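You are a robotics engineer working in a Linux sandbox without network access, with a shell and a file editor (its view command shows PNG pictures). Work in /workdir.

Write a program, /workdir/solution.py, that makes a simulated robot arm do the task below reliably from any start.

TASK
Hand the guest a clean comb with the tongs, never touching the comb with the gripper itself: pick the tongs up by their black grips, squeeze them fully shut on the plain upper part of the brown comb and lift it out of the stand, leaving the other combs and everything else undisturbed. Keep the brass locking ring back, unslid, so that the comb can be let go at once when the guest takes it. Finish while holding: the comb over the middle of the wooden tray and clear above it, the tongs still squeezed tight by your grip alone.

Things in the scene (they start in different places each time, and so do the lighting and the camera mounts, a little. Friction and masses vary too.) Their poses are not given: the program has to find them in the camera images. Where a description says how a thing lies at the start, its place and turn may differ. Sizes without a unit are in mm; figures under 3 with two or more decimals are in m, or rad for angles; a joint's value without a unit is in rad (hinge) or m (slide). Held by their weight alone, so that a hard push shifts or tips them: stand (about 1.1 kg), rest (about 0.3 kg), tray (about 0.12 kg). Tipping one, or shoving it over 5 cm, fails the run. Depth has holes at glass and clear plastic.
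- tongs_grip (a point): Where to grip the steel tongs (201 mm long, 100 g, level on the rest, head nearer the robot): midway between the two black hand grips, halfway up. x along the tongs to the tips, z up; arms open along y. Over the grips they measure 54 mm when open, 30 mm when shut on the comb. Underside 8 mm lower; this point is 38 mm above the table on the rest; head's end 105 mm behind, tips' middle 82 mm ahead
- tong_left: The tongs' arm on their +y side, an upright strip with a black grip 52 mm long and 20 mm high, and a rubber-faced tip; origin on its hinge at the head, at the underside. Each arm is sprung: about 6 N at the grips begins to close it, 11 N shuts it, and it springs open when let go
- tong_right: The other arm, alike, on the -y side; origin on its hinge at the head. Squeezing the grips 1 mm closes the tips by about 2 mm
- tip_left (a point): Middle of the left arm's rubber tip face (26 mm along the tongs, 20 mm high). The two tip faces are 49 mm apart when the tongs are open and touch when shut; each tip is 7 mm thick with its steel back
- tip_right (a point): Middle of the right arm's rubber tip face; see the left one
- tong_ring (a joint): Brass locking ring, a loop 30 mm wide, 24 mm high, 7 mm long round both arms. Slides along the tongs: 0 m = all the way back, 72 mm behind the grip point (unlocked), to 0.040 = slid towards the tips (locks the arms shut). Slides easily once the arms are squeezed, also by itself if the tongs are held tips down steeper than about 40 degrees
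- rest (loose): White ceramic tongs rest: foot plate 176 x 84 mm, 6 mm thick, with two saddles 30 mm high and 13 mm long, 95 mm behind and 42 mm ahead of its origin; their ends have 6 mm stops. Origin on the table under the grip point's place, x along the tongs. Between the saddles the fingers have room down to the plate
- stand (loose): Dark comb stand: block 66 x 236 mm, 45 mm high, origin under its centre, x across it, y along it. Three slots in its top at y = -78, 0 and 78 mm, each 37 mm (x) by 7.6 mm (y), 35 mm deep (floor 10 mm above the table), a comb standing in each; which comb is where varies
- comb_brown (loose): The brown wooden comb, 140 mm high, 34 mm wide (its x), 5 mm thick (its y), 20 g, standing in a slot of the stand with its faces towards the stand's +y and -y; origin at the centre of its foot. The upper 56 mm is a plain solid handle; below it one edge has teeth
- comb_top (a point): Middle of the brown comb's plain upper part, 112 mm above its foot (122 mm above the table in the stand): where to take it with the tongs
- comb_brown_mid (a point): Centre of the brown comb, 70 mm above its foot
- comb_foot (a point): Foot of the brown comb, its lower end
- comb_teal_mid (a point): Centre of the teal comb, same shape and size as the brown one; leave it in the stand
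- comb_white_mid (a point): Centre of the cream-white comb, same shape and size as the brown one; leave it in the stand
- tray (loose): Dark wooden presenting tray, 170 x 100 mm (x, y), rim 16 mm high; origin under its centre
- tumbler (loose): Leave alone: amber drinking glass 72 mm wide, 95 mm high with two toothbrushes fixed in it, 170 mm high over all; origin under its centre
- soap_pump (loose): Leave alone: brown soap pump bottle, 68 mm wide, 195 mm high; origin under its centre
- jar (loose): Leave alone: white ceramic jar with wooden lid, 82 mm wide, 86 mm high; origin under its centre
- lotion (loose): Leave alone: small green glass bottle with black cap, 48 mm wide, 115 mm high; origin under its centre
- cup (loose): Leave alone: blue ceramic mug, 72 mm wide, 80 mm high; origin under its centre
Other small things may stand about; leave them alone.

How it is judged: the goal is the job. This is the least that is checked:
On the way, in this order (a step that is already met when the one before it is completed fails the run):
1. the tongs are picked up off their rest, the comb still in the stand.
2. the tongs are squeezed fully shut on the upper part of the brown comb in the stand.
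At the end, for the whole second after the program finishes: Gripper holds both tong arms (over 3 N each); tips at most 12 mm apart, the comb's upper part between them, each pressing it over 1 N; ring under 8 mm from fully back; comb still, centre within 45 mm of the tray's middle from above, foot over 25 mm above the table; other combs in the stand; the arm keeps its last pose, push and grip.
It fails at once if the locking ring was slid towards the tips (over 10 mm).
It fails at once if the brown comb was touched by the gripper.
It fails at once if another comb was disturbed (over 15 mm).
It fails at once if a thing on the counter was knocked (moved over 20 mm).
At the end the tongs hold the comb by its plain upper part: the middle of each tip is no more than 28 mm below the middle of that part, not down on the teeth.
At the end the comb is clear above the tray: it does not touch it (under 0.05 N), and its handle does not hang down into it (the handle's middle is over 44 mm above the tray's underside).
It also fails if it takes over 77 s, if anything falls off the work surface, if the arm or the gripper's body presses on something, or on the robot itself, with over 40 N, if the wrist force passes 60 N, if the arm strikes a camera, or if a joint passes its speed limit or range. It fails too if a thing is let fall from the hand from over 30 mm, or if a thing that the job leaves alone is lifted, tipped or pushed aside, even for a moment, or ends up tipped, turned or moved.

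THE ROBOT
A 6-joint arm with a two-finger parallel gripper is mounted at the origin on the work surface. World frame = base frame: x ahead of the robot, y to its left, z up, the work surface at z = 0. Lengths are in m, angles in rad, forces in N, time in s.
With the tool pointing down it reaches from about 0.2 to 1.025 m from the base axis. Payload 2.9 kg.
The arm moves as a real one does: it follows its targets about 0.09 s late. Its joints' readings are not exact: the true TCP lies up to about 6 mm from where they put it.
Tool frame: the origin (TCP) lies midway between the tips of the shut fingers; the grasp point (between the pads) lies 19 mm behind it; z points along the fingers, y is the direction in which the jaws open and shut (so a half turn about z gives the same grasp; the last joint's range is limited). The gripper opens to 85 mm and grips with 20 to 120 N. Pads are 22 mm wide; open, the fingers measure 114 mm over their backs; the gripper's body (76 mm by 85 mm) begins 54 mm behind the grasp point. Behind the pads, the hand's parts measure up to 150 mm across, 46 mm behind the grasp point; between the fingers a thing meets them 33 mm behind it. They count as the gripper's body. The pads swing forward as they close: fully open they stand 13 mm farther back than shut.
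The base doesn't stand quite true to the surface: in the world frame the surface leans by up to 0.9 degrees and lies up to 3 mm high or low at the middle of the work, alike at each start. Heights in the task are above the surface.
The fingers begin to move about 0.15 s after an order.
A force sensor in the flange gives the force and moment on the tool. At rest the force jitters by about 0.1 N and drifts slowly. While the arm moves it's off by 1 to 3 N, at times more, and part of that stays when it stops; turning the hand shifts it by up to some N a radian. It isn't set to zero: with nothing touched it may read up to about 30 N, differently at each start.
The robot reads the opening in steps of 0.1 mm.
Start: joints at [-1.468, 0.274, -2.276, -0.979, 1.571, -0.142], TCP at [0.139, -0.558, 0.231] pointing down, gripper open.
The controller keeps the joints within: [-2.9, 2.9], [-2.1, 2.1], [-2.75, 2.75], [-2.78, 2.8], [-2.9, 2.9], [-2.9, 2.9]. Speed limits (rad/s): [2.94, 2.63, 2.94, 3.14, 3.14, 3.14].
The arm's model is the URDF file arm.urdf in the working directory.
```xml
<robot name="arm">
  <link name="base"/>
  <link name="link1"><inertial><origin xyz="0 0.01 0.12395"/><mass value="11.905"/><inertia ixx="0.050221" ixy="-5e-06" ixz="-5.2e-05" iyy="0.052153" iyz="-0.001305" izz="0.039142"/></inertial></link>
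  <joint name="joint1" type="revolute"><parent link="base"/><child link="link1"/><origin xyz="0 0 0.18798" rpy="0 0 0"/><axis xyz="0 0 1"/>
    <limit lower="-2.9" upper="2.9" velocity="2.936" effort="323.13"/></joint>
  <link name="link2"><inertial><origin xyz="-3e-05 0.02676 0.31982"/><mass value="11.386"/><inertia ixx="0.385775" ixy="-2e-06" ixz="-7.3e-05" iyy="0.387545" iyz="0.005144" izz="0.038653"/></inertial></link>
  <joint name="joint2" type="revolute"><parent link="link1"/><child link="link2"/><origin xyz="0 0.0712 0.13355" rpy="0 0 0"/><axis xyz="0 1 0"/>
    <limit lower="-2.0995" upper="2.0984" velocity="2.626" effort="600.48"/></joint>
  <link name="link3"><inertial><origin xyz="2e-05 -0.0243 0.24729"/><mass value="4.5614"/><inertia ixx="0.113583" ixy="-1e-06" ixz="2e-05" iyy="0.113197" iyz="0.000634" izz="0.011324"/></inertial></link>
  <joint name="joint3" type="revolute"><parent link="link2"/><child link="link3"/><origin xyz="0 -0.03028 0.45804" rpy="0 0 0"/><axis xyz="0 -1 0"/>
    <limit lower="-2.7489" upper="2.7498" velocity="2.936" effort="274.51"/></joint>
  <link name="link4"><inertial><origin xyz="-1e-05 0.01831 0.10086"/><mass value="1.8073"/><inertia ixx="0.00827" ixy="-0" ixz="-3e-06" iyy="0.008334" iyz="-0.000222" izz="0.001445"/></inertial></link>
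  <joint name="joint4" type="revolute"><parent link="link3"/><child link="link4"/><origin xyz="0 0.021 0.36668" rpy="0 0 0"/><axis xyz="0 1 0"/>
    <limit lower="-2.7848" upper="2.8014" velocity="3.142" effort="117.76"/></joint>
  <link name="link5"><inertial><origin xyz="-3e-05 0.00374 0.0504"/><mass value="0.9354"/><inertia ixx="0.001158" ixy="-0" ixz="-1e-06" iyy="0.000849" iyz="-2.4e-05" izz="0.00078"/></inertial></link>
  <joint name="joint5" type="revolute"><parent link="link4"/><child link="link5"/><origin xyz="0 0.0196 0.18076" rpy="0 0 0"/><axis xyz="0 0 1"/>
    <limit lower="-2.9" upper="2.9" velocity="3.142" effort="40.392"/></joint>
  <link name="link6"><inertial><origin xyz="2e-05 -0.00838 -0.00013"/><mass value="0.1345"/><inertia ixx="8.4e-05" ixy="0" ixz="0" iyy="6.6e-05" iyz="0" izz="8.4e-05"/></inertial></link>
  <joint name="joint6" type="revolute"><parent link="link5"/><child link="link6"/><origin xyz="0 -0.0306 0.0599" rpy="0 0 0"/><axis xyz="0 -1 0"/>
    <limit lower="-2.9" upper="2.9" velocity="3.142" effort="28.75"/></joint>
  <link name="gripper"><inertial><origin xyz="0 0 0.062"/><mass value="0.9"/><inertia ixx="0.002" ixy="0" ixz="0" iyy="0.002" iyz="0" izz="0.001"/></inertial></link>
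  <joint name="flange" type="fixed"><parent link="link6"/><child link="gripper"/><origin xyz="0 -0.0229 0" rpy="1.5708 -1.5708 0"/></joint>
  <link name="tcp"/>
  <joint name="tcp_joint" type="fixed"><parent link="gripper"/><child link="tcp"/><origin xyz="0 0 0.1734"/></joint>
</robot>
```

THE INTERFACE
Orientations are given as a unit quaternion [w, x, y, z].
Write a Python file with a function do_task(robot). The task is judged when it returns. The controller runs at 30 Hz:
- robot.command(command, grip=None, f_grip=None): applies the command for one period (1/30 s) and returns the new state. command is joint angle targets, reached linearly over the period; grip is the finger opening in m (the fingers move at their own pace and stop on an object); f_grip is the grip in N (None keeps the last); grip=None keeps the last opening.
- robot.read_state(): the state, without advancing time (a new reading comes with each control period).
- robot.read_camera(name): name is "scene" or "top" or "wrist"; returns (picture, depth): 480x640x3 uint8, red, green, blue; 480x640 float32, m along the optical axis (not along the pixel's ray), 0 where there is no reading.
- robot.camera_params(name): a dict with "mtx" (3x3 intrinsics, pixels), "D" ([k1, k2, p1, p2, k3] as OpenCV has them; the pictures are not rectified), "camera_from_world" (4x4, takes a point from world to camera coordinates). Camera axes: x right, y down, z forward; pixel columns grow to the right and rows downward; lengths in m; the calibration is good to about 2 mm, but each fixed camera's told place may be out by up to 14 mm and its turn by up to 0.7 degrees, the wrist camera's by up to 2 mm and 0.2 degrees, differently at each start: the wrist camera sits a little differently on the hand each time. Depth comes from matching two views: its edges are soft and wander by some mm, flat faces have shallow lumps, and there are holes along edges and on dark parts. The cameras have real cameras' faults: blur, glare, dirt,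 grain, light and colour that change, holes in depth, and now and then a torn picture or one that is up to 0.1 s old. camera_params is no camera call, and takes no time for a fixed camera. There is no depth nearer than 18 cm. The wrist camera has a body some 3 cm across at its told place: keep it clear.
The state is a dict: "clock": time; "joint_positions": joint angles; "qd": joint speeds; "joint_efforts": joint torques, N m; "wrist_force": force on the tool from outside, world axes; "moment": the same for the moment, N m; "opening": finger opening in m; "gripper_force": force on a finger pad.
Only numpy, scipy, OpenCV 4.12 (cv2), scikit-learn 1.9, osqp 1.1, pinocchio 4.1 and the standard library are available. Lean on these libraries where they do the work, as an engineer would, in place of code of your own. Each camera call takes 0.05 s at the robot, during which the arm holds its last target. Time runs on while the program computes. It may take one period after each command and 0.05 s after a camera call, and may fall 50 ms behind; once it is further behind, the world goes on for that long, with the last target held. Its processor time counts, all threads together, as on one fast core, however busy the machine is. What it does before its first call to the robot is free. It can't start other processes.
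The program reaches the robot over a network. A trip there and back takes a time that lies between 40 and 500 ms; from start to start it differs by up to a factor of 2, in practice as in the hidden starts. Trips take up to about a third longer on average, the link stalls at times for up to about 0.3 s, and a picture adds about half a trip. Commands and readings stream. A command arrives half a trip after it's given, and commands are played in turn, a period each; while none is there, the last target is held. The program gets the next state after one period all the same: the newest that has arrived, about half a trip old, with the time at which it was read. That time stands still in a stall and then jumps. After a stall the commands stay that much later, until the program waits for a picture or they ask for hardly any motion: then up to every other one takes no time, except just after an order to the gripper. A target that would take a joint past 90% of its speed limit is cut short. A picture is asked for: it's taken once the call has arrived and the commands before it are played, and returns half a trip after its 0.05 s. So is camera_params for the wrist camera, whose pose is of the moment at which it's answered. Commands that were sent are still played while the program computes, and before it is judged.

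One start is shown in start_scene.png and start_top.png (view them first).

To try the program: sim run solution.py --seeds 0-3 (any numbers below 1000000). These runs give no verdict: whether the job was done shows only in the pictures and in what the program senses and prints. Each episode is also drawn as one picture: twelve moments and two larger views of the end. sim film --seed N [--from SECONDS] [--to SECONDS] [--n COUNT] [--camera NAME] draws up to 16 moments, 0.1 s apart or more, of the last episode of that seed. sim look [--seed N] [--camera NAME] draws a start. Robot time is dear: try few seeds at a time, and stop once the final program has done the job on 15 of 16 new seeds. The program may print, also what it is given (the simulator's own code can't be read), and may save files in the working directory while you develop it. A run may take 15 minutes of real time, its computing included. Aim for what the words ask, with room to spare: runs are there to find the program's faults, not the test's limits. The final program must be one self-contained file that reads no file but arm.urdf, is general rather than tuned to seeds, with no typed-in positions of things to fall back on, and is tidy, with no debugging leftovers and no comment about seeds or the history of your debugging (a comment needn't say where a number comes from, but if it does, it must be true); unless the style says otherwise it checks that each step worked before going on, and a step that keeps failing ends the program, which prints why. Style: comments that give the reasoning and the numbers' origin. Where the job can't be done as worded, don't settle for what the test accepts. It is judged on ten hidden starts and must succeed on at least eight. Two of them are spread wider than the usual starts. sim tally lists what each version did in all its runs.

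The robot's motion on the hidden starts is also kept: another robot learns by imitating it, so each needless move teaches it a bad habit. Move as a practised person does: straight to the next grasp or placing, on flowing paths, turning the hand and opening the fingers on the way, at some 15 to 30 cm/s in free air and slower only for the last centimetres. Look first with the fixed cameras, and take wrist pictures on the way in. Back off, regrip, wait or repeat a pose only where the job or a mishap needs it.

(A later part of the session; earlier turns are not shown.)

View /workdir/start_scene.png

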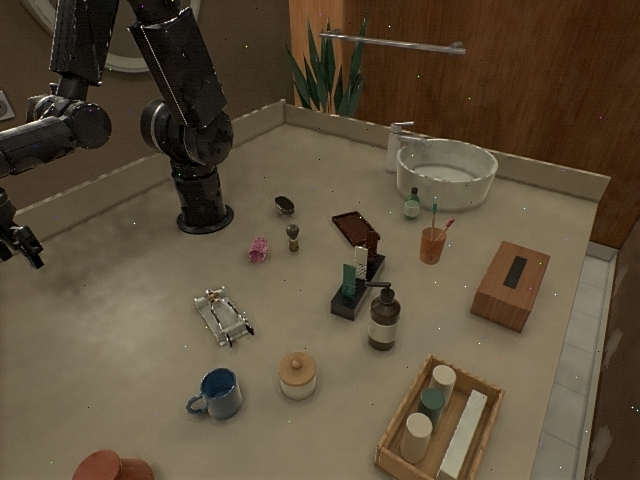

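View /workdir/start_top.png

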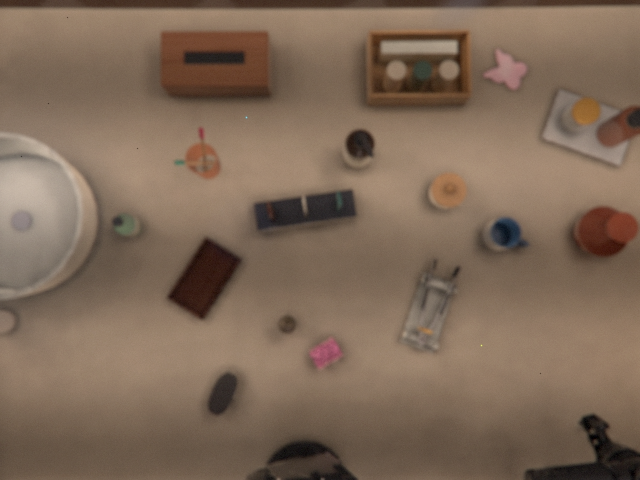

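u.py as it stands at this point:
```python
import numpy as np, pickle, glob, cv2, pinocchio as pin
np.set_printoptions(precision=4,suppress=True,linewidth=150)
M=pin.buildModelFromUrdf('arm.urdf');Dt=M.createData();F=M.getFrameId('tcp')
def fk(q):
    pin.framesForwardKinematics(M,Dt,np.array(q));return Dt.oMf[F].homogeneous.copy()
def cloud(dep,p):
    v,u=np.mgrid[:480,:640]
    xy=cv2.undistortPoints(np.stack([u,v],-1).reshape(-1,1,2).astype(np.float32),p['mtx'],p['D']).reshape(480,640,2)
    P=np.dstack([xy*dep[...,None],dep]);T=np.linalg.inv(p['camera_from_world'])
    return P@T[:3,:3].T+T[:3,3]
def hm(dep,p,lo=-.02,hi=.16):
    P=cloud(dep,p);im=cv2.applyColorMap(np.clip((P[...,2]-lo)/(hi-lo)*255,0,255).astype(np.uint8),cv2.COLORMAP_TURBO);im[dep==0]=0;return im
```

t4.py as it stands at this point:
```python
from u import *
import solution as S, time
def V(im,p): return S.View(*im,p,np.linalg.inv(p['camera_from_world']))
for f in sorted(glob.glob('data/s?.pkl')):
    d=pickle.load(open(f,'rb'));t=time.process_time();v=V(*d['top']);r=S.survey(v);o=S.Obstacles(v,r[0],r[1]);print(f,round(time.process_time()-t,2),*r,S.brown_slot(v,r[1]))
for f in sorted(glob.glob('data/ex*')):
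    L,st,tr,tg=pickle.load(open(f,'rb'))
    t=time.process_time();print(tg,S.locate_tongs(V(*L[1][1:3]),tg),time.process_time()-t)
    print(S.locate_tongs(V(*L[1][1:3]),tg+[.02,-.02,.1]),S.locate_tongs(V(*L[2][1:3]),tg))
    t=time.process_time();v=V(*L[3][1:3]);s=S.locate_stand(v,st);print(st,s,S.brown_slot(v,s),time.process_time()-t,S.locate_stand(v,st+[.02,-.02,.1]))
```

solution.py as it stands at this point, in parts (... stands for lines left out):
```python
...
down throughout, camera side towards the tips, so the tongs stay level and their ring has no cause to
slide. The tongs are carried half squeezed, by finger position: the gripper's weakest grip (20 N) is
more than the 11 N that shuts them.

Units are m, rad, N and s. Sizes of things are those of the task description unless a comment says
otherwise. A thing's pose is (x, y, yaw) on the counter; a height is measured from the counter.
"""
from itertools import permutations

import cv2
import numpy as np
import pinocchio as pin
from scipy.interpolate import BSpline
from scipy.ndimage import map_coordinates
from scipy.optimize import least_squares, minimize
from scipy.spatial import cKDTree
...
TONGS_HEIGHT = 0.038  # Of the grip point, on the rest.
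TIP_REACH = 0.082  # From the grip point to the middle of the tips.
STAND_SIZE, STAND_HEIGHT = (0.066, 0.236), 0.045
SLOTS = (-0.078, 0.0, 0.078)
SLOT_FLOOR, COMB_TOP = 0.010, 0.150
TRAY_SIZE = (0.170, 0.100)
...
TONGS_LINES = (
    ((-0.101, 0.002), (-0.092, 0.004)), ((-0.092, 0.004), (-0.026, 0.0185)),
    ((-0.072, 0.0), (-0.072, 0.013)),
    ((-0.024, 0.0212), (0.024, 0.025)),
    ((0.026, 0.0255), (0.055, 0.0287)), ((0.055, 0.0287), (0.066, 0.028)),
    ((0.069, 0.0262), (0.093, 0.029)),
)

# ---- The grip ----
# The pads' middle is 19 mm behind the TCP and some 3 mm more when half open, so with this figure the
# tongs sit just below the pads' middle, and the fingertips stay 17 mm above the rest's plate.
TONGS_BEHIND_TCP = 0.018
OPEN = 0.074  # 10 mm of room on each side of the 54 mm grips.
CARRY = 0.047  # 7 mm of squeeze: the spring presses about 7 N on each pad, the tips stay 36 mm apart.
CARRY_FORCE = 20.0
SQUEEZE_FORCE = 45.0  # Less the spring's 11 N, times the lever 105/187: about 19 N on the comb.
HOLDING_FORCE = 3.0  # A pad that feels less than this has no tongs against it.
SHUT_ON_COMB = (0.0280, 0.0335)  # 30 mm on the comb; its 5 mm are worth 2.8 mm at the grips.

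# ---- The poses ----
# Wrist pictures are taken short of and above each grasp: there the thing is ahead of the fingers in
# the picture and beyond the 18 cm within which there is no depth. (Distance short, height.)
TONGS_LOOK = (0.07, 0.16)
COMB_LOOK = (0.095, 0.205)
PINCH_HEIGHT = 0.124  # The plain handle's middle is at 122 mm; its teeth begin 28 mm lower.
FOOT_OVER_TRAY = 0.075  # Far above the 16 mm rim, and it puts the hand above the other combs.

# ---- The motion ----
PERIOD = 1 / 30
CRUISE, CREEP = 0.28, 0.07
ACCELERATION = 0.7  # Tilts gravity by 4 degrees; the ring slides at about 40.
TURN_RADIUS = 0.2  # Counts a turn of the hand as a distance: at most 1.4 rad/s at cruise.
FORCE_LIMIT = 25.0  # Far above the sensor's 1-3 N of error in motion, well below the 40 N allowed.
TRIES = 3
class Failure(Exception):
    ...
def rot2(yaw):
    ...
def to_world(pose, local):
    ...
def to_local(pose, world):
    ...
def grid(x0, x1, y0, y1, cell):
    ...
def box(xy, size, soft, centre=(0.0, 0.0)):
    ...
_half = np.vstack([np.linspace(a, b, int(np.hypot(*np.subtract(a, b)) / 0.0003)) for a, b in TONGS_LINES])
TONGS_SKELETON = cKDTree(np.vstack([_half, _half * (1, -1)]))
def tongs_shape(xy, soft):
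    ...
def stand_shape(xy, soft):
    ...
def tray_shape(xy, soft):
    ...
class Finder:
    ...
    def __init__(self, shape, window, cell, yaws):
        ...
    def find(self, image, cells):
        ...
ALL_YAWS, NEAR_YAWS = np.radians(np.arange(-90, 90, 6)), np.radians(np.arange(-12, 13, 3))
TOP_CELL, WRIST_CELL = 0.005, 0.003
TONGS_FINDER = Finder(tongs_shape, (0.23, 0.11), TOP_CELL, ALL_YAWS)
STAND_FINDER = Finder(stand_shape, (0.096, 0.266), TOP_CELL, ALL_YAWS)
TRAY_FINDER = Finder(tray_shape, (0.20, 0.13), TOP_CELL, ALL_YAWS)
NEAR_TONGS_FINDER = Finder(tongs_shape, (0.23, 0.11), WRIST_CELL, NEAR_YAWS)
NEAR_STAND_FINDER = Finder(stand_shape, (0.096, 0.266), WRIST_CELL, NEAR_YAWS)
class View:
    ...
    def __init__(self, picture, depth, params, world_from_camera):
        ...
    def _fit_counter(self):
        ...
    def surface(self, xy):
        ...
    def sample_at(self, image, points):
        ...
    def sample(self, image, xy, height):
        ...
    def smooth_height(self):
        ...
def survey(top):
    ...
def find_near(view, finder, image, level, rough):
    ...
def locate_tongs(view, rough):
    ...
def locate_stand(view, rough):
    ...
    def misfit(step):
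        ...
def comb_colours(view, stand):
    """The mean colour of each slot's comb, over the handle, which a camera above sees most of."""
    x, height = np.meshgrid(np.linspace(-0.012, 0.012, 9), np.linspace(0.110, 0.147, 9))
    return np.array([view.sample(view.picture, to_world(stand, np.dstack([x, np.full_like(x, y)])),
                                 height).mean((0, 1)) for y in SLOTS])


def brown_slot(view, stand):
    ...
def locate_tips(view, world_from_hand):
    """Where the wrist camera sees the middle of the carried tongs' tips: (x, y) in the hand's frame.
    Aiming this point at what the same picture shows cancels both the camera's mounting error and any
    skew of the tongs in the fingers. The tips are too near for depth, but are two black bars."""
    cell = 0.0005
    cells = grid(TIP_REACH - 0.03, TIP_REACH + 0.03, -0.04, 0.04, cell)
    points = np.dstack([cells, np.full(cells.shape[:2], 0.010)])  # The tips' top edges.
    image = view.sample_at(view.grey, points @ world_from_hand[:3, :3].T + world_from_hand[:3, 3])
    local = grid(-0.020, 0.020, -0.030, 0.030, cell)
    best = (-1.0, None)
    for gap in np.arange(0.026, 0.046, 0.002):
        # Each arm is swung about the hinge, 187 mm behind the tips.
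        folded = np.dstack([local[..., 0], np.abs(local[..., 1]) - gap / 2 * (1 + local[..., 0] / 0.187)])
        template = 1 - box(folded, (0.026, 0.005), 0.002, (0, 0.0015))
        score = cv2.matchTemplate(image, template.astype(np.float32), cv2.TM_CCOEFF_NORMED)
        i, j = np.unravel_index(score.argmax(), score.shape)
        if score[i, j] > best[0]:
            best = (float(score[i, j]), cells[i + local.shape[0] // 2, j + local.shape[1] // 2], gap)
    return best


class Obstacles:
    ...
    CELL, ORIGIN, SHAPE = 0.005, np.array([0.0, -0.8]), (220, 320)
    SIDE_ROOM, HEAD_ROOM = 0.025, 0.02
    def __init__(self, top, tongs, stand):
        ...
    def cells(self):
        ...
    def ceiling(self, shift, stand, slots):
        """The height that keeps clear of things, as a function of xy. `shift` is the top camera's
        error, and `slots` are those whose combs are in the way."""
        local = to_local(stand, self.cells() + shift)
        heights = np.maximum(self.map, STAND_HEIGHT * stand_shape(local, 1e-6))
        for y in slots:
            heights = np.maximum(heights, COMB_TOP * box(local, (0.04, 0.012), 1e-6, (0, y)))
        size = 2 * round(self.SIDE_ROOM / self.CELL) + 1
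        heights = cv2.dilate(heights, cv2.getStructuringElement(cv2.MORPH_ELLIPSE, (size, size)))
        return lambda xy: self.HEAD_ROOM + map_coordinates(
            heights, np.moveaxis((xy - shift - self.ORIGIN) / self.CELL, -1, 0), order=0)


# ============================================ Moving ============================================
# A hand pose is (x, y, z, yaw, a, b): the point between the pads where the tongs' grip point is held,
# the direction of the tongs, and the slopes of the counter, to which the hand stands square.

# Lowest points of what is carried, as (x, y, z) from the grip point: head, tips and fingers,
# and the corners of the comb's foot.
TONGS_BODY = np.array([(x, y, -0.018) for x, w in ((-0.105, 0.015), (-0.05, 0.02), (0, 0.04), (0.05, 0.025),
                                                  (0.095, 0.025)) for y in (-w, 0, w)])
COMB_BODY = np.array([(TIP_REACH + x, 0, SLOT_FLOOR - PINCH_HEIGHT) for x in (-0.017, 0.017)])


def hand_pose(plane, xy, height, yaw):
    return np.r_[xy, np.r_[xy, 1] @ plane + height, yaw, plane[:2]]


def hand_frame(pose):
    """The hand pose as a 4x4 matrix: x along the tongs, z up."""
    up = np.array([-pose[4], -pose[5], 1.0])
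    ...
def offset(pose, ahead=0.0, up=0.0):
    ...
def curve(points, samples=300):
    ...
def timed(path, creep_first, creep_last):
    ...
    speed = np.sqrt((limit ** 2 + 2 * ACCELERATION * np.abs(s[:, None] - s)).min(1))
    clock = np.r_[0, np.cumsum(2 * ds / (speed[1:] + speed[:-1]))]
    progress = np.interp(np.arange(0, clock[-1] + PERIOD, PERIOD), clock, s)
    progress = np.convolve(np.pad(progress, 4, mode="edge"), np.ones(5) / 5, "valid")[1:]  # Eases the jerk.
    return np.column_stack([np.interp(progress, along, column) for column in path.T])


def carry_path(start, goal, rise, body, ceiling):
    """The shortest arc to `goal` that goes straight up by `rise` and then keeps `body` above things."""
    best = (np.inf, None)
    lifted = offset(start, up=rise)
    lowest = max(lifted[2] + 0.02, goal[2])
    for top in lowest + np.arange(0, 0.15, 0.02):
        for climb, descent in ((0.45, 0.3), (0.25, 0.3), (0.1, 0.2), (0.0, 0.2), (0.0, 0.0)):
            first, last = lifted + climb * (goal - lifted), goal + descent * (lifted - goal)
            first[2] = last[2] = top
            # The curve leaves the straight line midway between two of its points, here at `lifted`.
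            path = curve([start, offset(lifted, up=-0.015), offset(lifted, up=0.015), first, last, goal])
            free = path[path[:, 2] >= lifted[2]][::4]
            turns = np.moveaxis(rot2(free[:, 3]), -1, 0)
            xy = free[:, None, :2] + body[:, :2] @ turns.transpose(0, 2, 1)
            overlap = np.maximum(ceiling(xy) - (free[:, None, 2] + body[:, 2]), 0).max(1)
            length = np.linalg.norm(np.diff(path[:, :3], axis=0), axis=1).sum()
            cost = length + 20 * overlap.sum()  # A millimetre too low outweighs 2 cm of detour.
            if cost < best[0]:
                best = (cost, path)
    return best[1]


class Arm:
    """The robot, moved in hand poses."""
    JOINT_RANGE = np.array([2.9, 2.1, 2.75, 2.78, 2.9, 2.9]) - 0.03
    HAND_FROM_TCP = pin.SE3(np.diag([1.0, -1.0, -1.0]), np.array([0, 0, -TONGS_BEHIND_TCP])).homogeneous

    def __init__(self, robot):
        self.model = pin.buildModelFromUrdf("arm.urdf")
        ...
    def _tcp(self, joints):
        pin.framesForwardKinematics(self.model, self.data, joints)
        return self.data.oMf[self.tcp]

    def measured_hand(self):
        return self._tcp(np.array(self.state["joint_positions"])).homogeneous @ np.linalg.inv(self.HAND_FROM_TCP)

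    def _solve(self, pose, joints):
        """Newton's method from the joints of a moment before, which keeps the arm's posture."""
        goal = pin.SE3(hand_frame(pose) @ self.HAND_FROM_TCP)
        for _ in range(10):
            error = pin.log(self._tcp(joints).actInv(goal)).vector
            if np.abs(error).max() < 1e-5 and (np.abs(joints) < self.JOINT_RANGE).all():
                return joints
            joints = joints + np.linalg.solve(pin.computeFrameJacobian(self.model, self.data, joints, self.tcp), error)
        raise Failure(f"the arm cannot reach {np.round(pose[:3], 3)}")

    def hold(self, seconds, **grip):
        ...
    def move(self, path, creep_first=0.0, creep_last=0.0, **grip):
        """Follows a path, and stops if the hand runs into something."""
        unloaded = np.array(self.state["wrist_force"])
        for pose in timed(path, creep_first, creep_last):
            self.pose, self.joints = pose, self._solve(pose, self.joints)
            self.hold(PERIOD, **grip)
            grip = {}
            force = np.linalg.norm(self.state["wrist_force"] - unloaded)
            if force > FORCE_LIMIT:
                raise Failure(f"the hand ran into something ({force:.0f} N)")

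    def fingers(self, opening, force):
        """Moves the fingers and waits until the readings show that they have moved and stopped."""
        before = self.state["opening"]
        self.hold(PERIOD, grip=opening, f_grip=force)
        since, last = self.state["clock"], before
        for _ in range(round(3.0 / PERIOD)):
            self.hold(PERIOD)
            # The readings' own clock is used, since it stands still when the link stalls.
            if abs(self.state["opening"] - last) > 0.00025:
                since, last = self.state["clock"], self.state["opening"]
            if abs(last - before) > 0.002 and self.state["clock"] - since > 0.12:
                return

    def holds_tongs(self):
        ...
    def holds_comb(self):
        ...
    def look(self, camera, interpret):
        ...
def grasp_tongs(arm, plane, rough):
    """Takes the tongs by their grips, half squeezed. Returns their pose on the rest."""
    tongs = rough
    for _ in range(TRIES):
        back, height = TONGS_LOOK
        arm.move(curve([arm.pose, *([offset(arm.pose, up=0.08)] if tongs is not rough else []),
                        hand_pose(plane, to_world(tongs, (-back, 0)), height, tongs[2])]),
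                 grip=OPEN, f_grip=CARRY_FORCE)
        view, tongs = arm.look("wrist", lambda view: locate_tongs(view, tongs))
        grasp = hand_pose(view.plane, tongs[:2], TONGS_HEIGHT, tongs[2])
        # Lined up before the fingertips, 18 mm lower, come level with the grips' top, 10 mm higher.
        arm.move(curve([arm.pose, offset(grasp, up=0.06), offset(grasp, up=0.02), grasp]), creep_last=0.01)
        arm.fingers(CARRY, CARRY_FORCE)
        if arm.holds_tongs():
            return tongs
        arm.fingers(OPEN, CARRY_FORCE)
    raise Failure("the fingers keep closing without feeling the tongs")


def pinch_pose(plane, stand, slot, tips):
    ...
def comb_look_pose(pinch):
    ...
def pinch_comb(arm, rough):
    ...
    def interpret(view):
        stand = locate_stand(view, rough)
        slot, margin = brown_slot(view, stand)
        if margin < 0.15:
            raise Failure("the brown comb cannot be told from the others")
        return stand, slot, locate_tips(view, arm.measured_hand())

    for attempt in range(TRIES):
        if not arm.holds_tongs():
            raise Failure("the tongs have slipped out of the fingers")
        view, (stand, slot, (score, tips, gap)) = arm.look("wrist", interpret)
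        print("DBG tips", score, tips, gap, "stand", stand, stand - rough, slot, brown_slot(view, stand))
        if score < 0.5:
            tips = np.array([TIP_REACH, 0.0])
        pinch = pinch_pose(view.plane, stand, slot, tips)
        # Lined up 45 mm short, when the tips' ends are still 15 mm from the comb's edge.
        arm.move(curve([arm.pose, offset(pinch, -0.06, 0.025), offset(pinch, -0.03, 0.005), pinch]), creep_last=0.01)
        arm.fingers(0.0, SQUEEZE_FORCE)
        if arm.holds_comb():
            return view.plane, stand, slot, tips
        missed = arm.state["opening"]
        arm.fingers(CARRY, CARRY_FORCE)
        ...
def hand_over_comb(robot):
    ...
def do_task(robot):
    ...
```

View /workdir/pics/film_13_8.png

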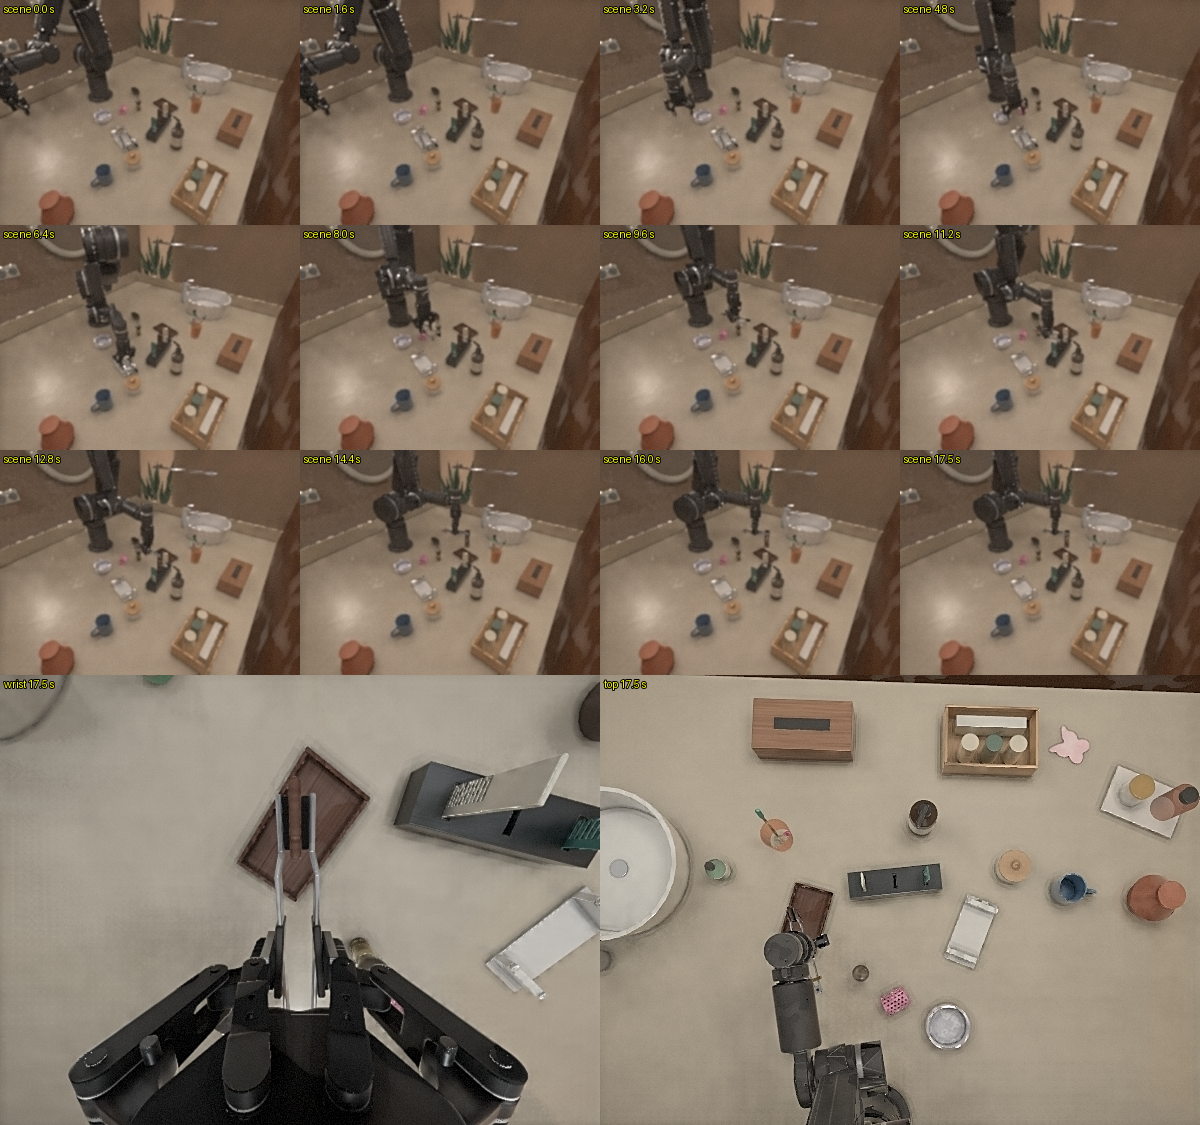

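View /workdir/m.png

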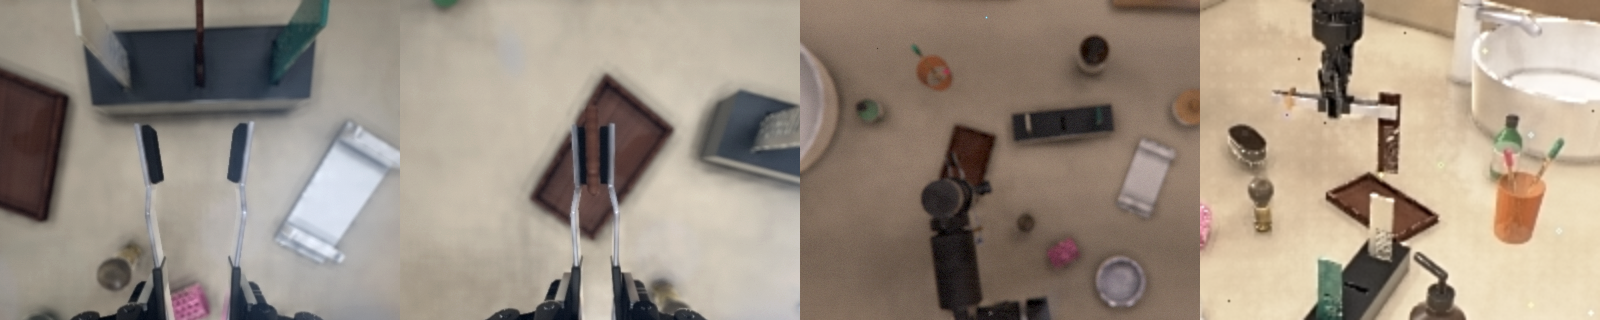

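```bash
cd /workdir; python3 - <<'E'
s=open('solution.py').read()
def rep(a,b):
    global s
    assert s.count(a)==1,a
    s=s.replace(a,b)
a=s.index("def carry_path");b=s.index("class Arm:")
s=s[:a]+'''def carry_path(start, goal, rise, body, ceiling):
    """The shortest arc to `goal` that goes straight up by `rise` and then keeps `body` clear of things,
    by going over them or by drawing back round them."""
    lifted = offset(start, up=rise)
    # The curve leaves the straight line midway between two of its points, here at `lifted`.
    lift = [start, offset(lifted, up=-0.015), offset(lifted, up=0.015)]
    backwards = offset(lifted, ahead=-1.0) - lifted
    arcs = []
    for extra, (climb, descent), back in product(np.arange(0, 0.15, 0.02), ARC_SHAPES, (0.0, 0.04, 0.08)):
        first = lifted + climb * (goal - lifted) + back * backwards
        last = goal + descent * (lifted - goal) + back * backwards / 2
        first[2] = last[2] = max(lifted[2] + 0.02, goal[2]) + extra
        arcs.append([*lift, first, last, goal])
    paths = curve(np.swapaxes(arcs, 0, 1), 50)  # Indexed [sample, arc, coordinate].
    xy = paths[..., None, :2] + np.einsum("ijsa,bj->sabi", rot2(paths[..., 3]), body[:, :2])
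    too_low = np.maximum(ceiling(xy) - (paths[..., None, 2] + body[:, 2]), 0).max(-1)[1:]
    # Rising beside a thing is harmless; only sideways travel at too low a height counts against an arc,
    # and heavily: 10 mm too low for 10 mm is as bad as a detour of 20 cm.
    sideways = np.linalg.norm(np.diff(xy, axis=0), axis=-1).max(-1)
    length = np.linalg.norm(np.diff(paths[..., :3], axis=0), axis=-1)
    return curve(arcs[(length + 2000 * too_low * sideways).sum(0).argmin()])


'''+s[b:]
rep("import permutations","import permutations, product")
rep("from itertools","from collections import deque\nfrom itertools")
rep('''for x in (-0.017, 0.017)])
''','''for x in (-0.017, 0.017)])
# The shares of the way over which a carrying arc climbs and descends, from gentle to steep.
ARC_SHAPES = ((0.45, 0.3), (0.25, 0.3), (0.1, 0.2), (0.0, 0.2), (0.0, 0.0))
''')
rep("PINCH_HEIGHT = 0.124  # The plain handle's middle is at 122 mm; its teeth begin 28 mm lower.",
    "PINCH_HEIGHT = 0.126  # The plain handle spans 94 to 150 mm; just above its middle, to be off the teeth.")
rep("COMB_LOOK = (0.095, 0.205)","COMB_LOOK = (0.092, 0.21)")
rep('''over the handle, which a camera above sees most of."""
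    x, height = np.meshgrid(np.linspace(-0.012, 0.012, 9), np.linspace(0.110, 0.147, 9))''',
'''over the near part of the handle, which both cameras see."""
    x, height = np.meshgrid(np.linspace(-0.015, 0.005, 9), np.linspace(0.10, 0.14, 9))''')
rep('''        unloaded = np.array(self.state["wrist_force"])
''','''        # The sensor's zero shifts as the hand turns, so a reading is compared with that of a second before.
        recent = deque([np.array(self.state["wrist_force"])], maxlen=round(1 / PERIOD))
''')
rep('''            force = np.linalg.norm(self.state["wrist_force"] - unloaded)
''','''            recent.append(np.array(self.state["wrist_force"]))
            force = np.linalg.norm(recent[-1] - recent[0])
''')
rep('''    def fingers(self, opening, force):
        """Moves the fingers and waits until the readings show that they have moved and stopped."""
        before = self.state["opening"]
        self.hold(PERIOD, grip=opening, f_grip=force)
        since, last = self.state["clock"], before
        for _ in range(round(3.0 / PERIOD)):
            self.hold(PERIOD)
''','''    def fingers(self, opening, force, rise=0.0):
        """Moves the fingers and waits until the readings show that they have moved and stopped.
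        The hand rises by `rise` as they move, to make up for the pads' swinging forward."""
        before, start = self.state["opening"], self.pose
        self.hold(PERIOD, grip=opening, f_grip=force)
        since, last = self.state["clock"], before
        for elapsed in np.arange(PERIOD, 3.0, PERIOD):
            self._aim(offset(start, up=np.interp(elapsed, (0.15, 0.3), (0, rise))))
            self.hold(PERIOD)
''')
rep('''            self.pose, self.joints = pose, self._solve(pose, self.joints)
''','''            self._aim(pose)
''')
rep('''    def _solve(self, pose, joints):
        """Newton's method from the joints of a moment before, which keeps the arm's posture."""
        goal = pin.SE3(hand_frame(pose) @ self.HAND_FROM_TCP)
''','''    def _aim(self, pose):
        """Sets the joint targets, by Newton's method from the last ones, which keeps the arm's posture."""
        goal, joints = pin.SE3(hand_frame(pose) @ self.HAND_FROM_TCP), self.joints
''')
rep('''                return joints
            joints = joints + np.linalg.solve(pin.computeFrameJacobian(self.model, self.data, joints, self.tcp), error)
''','''                self.pose, self.joints = pose, joints
                return
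            jacobian = pin.computeFrameJacobian(self.model, self.data, joints, self.tcp)
            joints = joints + np.linalg.solve(jacobian, error)
''')
rep('''        arm.fingers(CARRY, CARRY_FORCE)
        if arm.holds_tongs():''','''        arm.fingers(CARRY, CARRY_FORCE, rise=PAD_SWING)
        if arm.holds_tongs():''')
rep("CARRY_FORCE = 20.0\n","CARRY_FORCE = 20.0\nPAD_SWING = 0.002  # About the share of the pads' 13 mm swing between touching the grips and CARRY.\n")
rep("for gap in np.arange(0.026, 0.046, 0.002):","for gap in np.arange(0.032, 0.041, 0.002):")
open('solution.py','w').write(s)
E
cat > t5.py <<'E'
from u import *
import solution as S, time, cProfile
def V(im,p): return S.View(*im,p,np.linalg.inv(p['camera_from_world']))
R=[]
for f in sorted(glob.glob('data/s?.pkl')):
    d=pickle.load(open(f,'rb'));v=V(*d['top']);tg,st,tr=S.survey(v);o=S.Obstacles(v,tg,st);sl,m=S.brown_slot(v,st);z=np.zeros(3)
    t=time.process_time()
    pin_=S.pinch_pose(z,st,sl,(.082,0))
    p1=S.carry_path(S.hand_pose(z,tg[:2],.038,tg[2]),S.comb_look_pose(pin_),.025,S.TONGS_BODY,o.ceiling(z[:2],st,S.SLOTS))
    yaw=np.arctan2(tr[1],tr[0]);g=S.hand_pose(z,tr[:2]-S.rot2(yaw)@[.082,0],.191,yaw)
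    c=o.ceiling(z[:2],st,np.delete(S.SLOTS,sl))
    p2=S.carry_path(pin_,g,.055,np.vstack([S.TONGS_BODY,S.COMB_BODY]),c)
    print(f,sl,round(m,2),'t %.3f'%(time.process_time()-t),p1[:,2].max(),p2[:,2].max(),len(S.timed(p1,.005,0))/30,len(S.timed(p2,.015,0))/30)
    im=cv2.applyColorMap(np.clip(c(o.cells())/.22*255,0,255).astype(np.uint8),cv2.COLORMAP_BONE);im=cv2.resize(im,None,fx=2,fy=2)
    for p in (p1,p2):
        for q in p[::3]:
            for a,r in ((0,1),(.082,2)):
                xy=(S.offset(q,a)[:2]-o.ORIGIN)/.0025;col=cv2.applyColorMap(np.uint8([[min(255,q[2]/.32*255)]]),cv2.COLORMAP_TURBO)[0,0].tolist();cv2.circle(im,(int(xy[1]),int(xy[0])),r,col,-1)
    R.append(im[40:360,100:540][::-1,::-1])
cv2.imwrite('m.png',np.vstack([np.hstack(R[i:i+4]) for i in (0,4)]+[np.hstack(R[8:]+R[8:])]))
L,st,tr,tg=pickle.load(open(sorted(glob.glob('data/ex*'))[0],'rb'))
cProfile.run("S.locate_tongs(V(*L[1][1:3]),tg);S.locate_stand(V(*L[3][1:3]),st);S.survey(V(*L[0][1:3]))",sort='tottime')
E
OMP_NUM_THREADS=1 OPENBLAS_NUM_THREADS=1 python3 t5.py | head -32
```

View /workdir/m.png

```text
data/s2.pkl 1 2.39 t 0.059 0.21000000000000002 0.20099997203610695 2.3666666666666667 2.7333333333333334
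data/s3.pkl 0 1.89 t 0.068 0.21000000000000002 0.30099941275824654 1.9333333333333333 3.1333333333333333
data/s4.pkl 2 1.85 t 0.060 0.21000000000000002 0.20099997203610695 2.5 1.7333333333333334
data/s5.pkl 2 1.42 t 0.070 0.21000000000000002 0.20099997203610695 2.933333333333333 1.9666666666666666
data/s6.pkl 2 2.17 t 0.125 0.21000000000000002 0.20099997203610695 2.2 2.066666666666667
data/s7.pkl 2 2.06 t 0.063 0.21000000000000002 0.20099997203610695 2.6666666666666665 1.9666666666666666
data/s8.pkl 1 2.79 t 0.124 0.21000000000000002 0.20099997203610695 1.9333333333333333 2.1666666666666665
data/s9.pkl 2 1.32 t 0.068 0.21000000000000002 0.20099997203610695 2.3333333333333335 1.9666666666666666
data/sa.pkl 0 1.86 t 0.063 0.21000000000000002 0.30099941275824654 2.2333333333333334 2.3333333333333335
data/sb.pkl 1 2.24 t 0.065 0.21000000000000002 0.20099997203610695 2.3333333333333335 2.3
         10789 function calls (10736 primitive calls) in 0.949 seconds

   Ordered by: internal time

   ncalls  tottime  percall  cumtime  percall filename:lineno(function)
      324    0.525    0.002    0.525    0.002 {matchTemplate}
        9    0.066    0.007    0.066    0.007 _shape_base_impl.py:676(dstack)
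        3    0.056    0.019    0.056    0.019 {transform}
        3    0.046    0.015    0.206    0.069 solution.py:166(__init__)
       48    0.033    0.001    0.033    0.001 {built-in method scipy.ndimage._nd_image.geometric_transform}
        5    0.033    0.007    0.568    0.114 solution.py:136(find)
       27    0.030    0.001    0.033    0.001 solution.py:254(<lambda>)
       54    0.016    0.000    0.016    0.000 solution.py:82(to_world)
        6    0.014    0.002    0.023    0.004 solution.py:196(sample_at)
        3    0.012    0.004    0.017    0.006 _index_tricks_impl.py:147(__getitem__)
      478    0.011    0.000    0.011    0.000 {method 'reduce' of 'numpy.ufunc' objects}
        5    0.008    0.002    0.008    0.002 lapack.py:1025(_compute_lwork)
       48    0.007    0.000    0.061    0.001 solution.py:272(misfit)
      123    0.006    0.000    0.006    0.000 {method 'astype' of 'numpy.ndarray' objects}
        9    0.006    0.001    0.006    0.001 solution.py:193(surface)
        1    0.006    0.006    0.293    0.293 solution.py:214(survey)
        3    0.005    0.002    0.011    0.004 solution.py:180(_fit_counter)
Traceback (most recent call last):
  File "/workdir/t5.py", line 22, in <module>
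    cProfile.run("S.locate_tongs(V(*L[1][1:3]),tg);S.locate_stand(V(*L[3][1:3]),st);S.survey(V(*L[0][1:3]))",sort='tottime')
    ~~~~~~~~~~~~^^^^^^^^^^^^^^^^^^^^^^^^^^^^^^^^^^^^^^^^^^^^^^^^^^^^^^^^^^^^^^^^^^^^^^^^^^^^^^^^^^^^^^^^^^^^^^^^^^^^^^^^^^^^
BrokenPipeError: [Errno 32] Broken pipe
```

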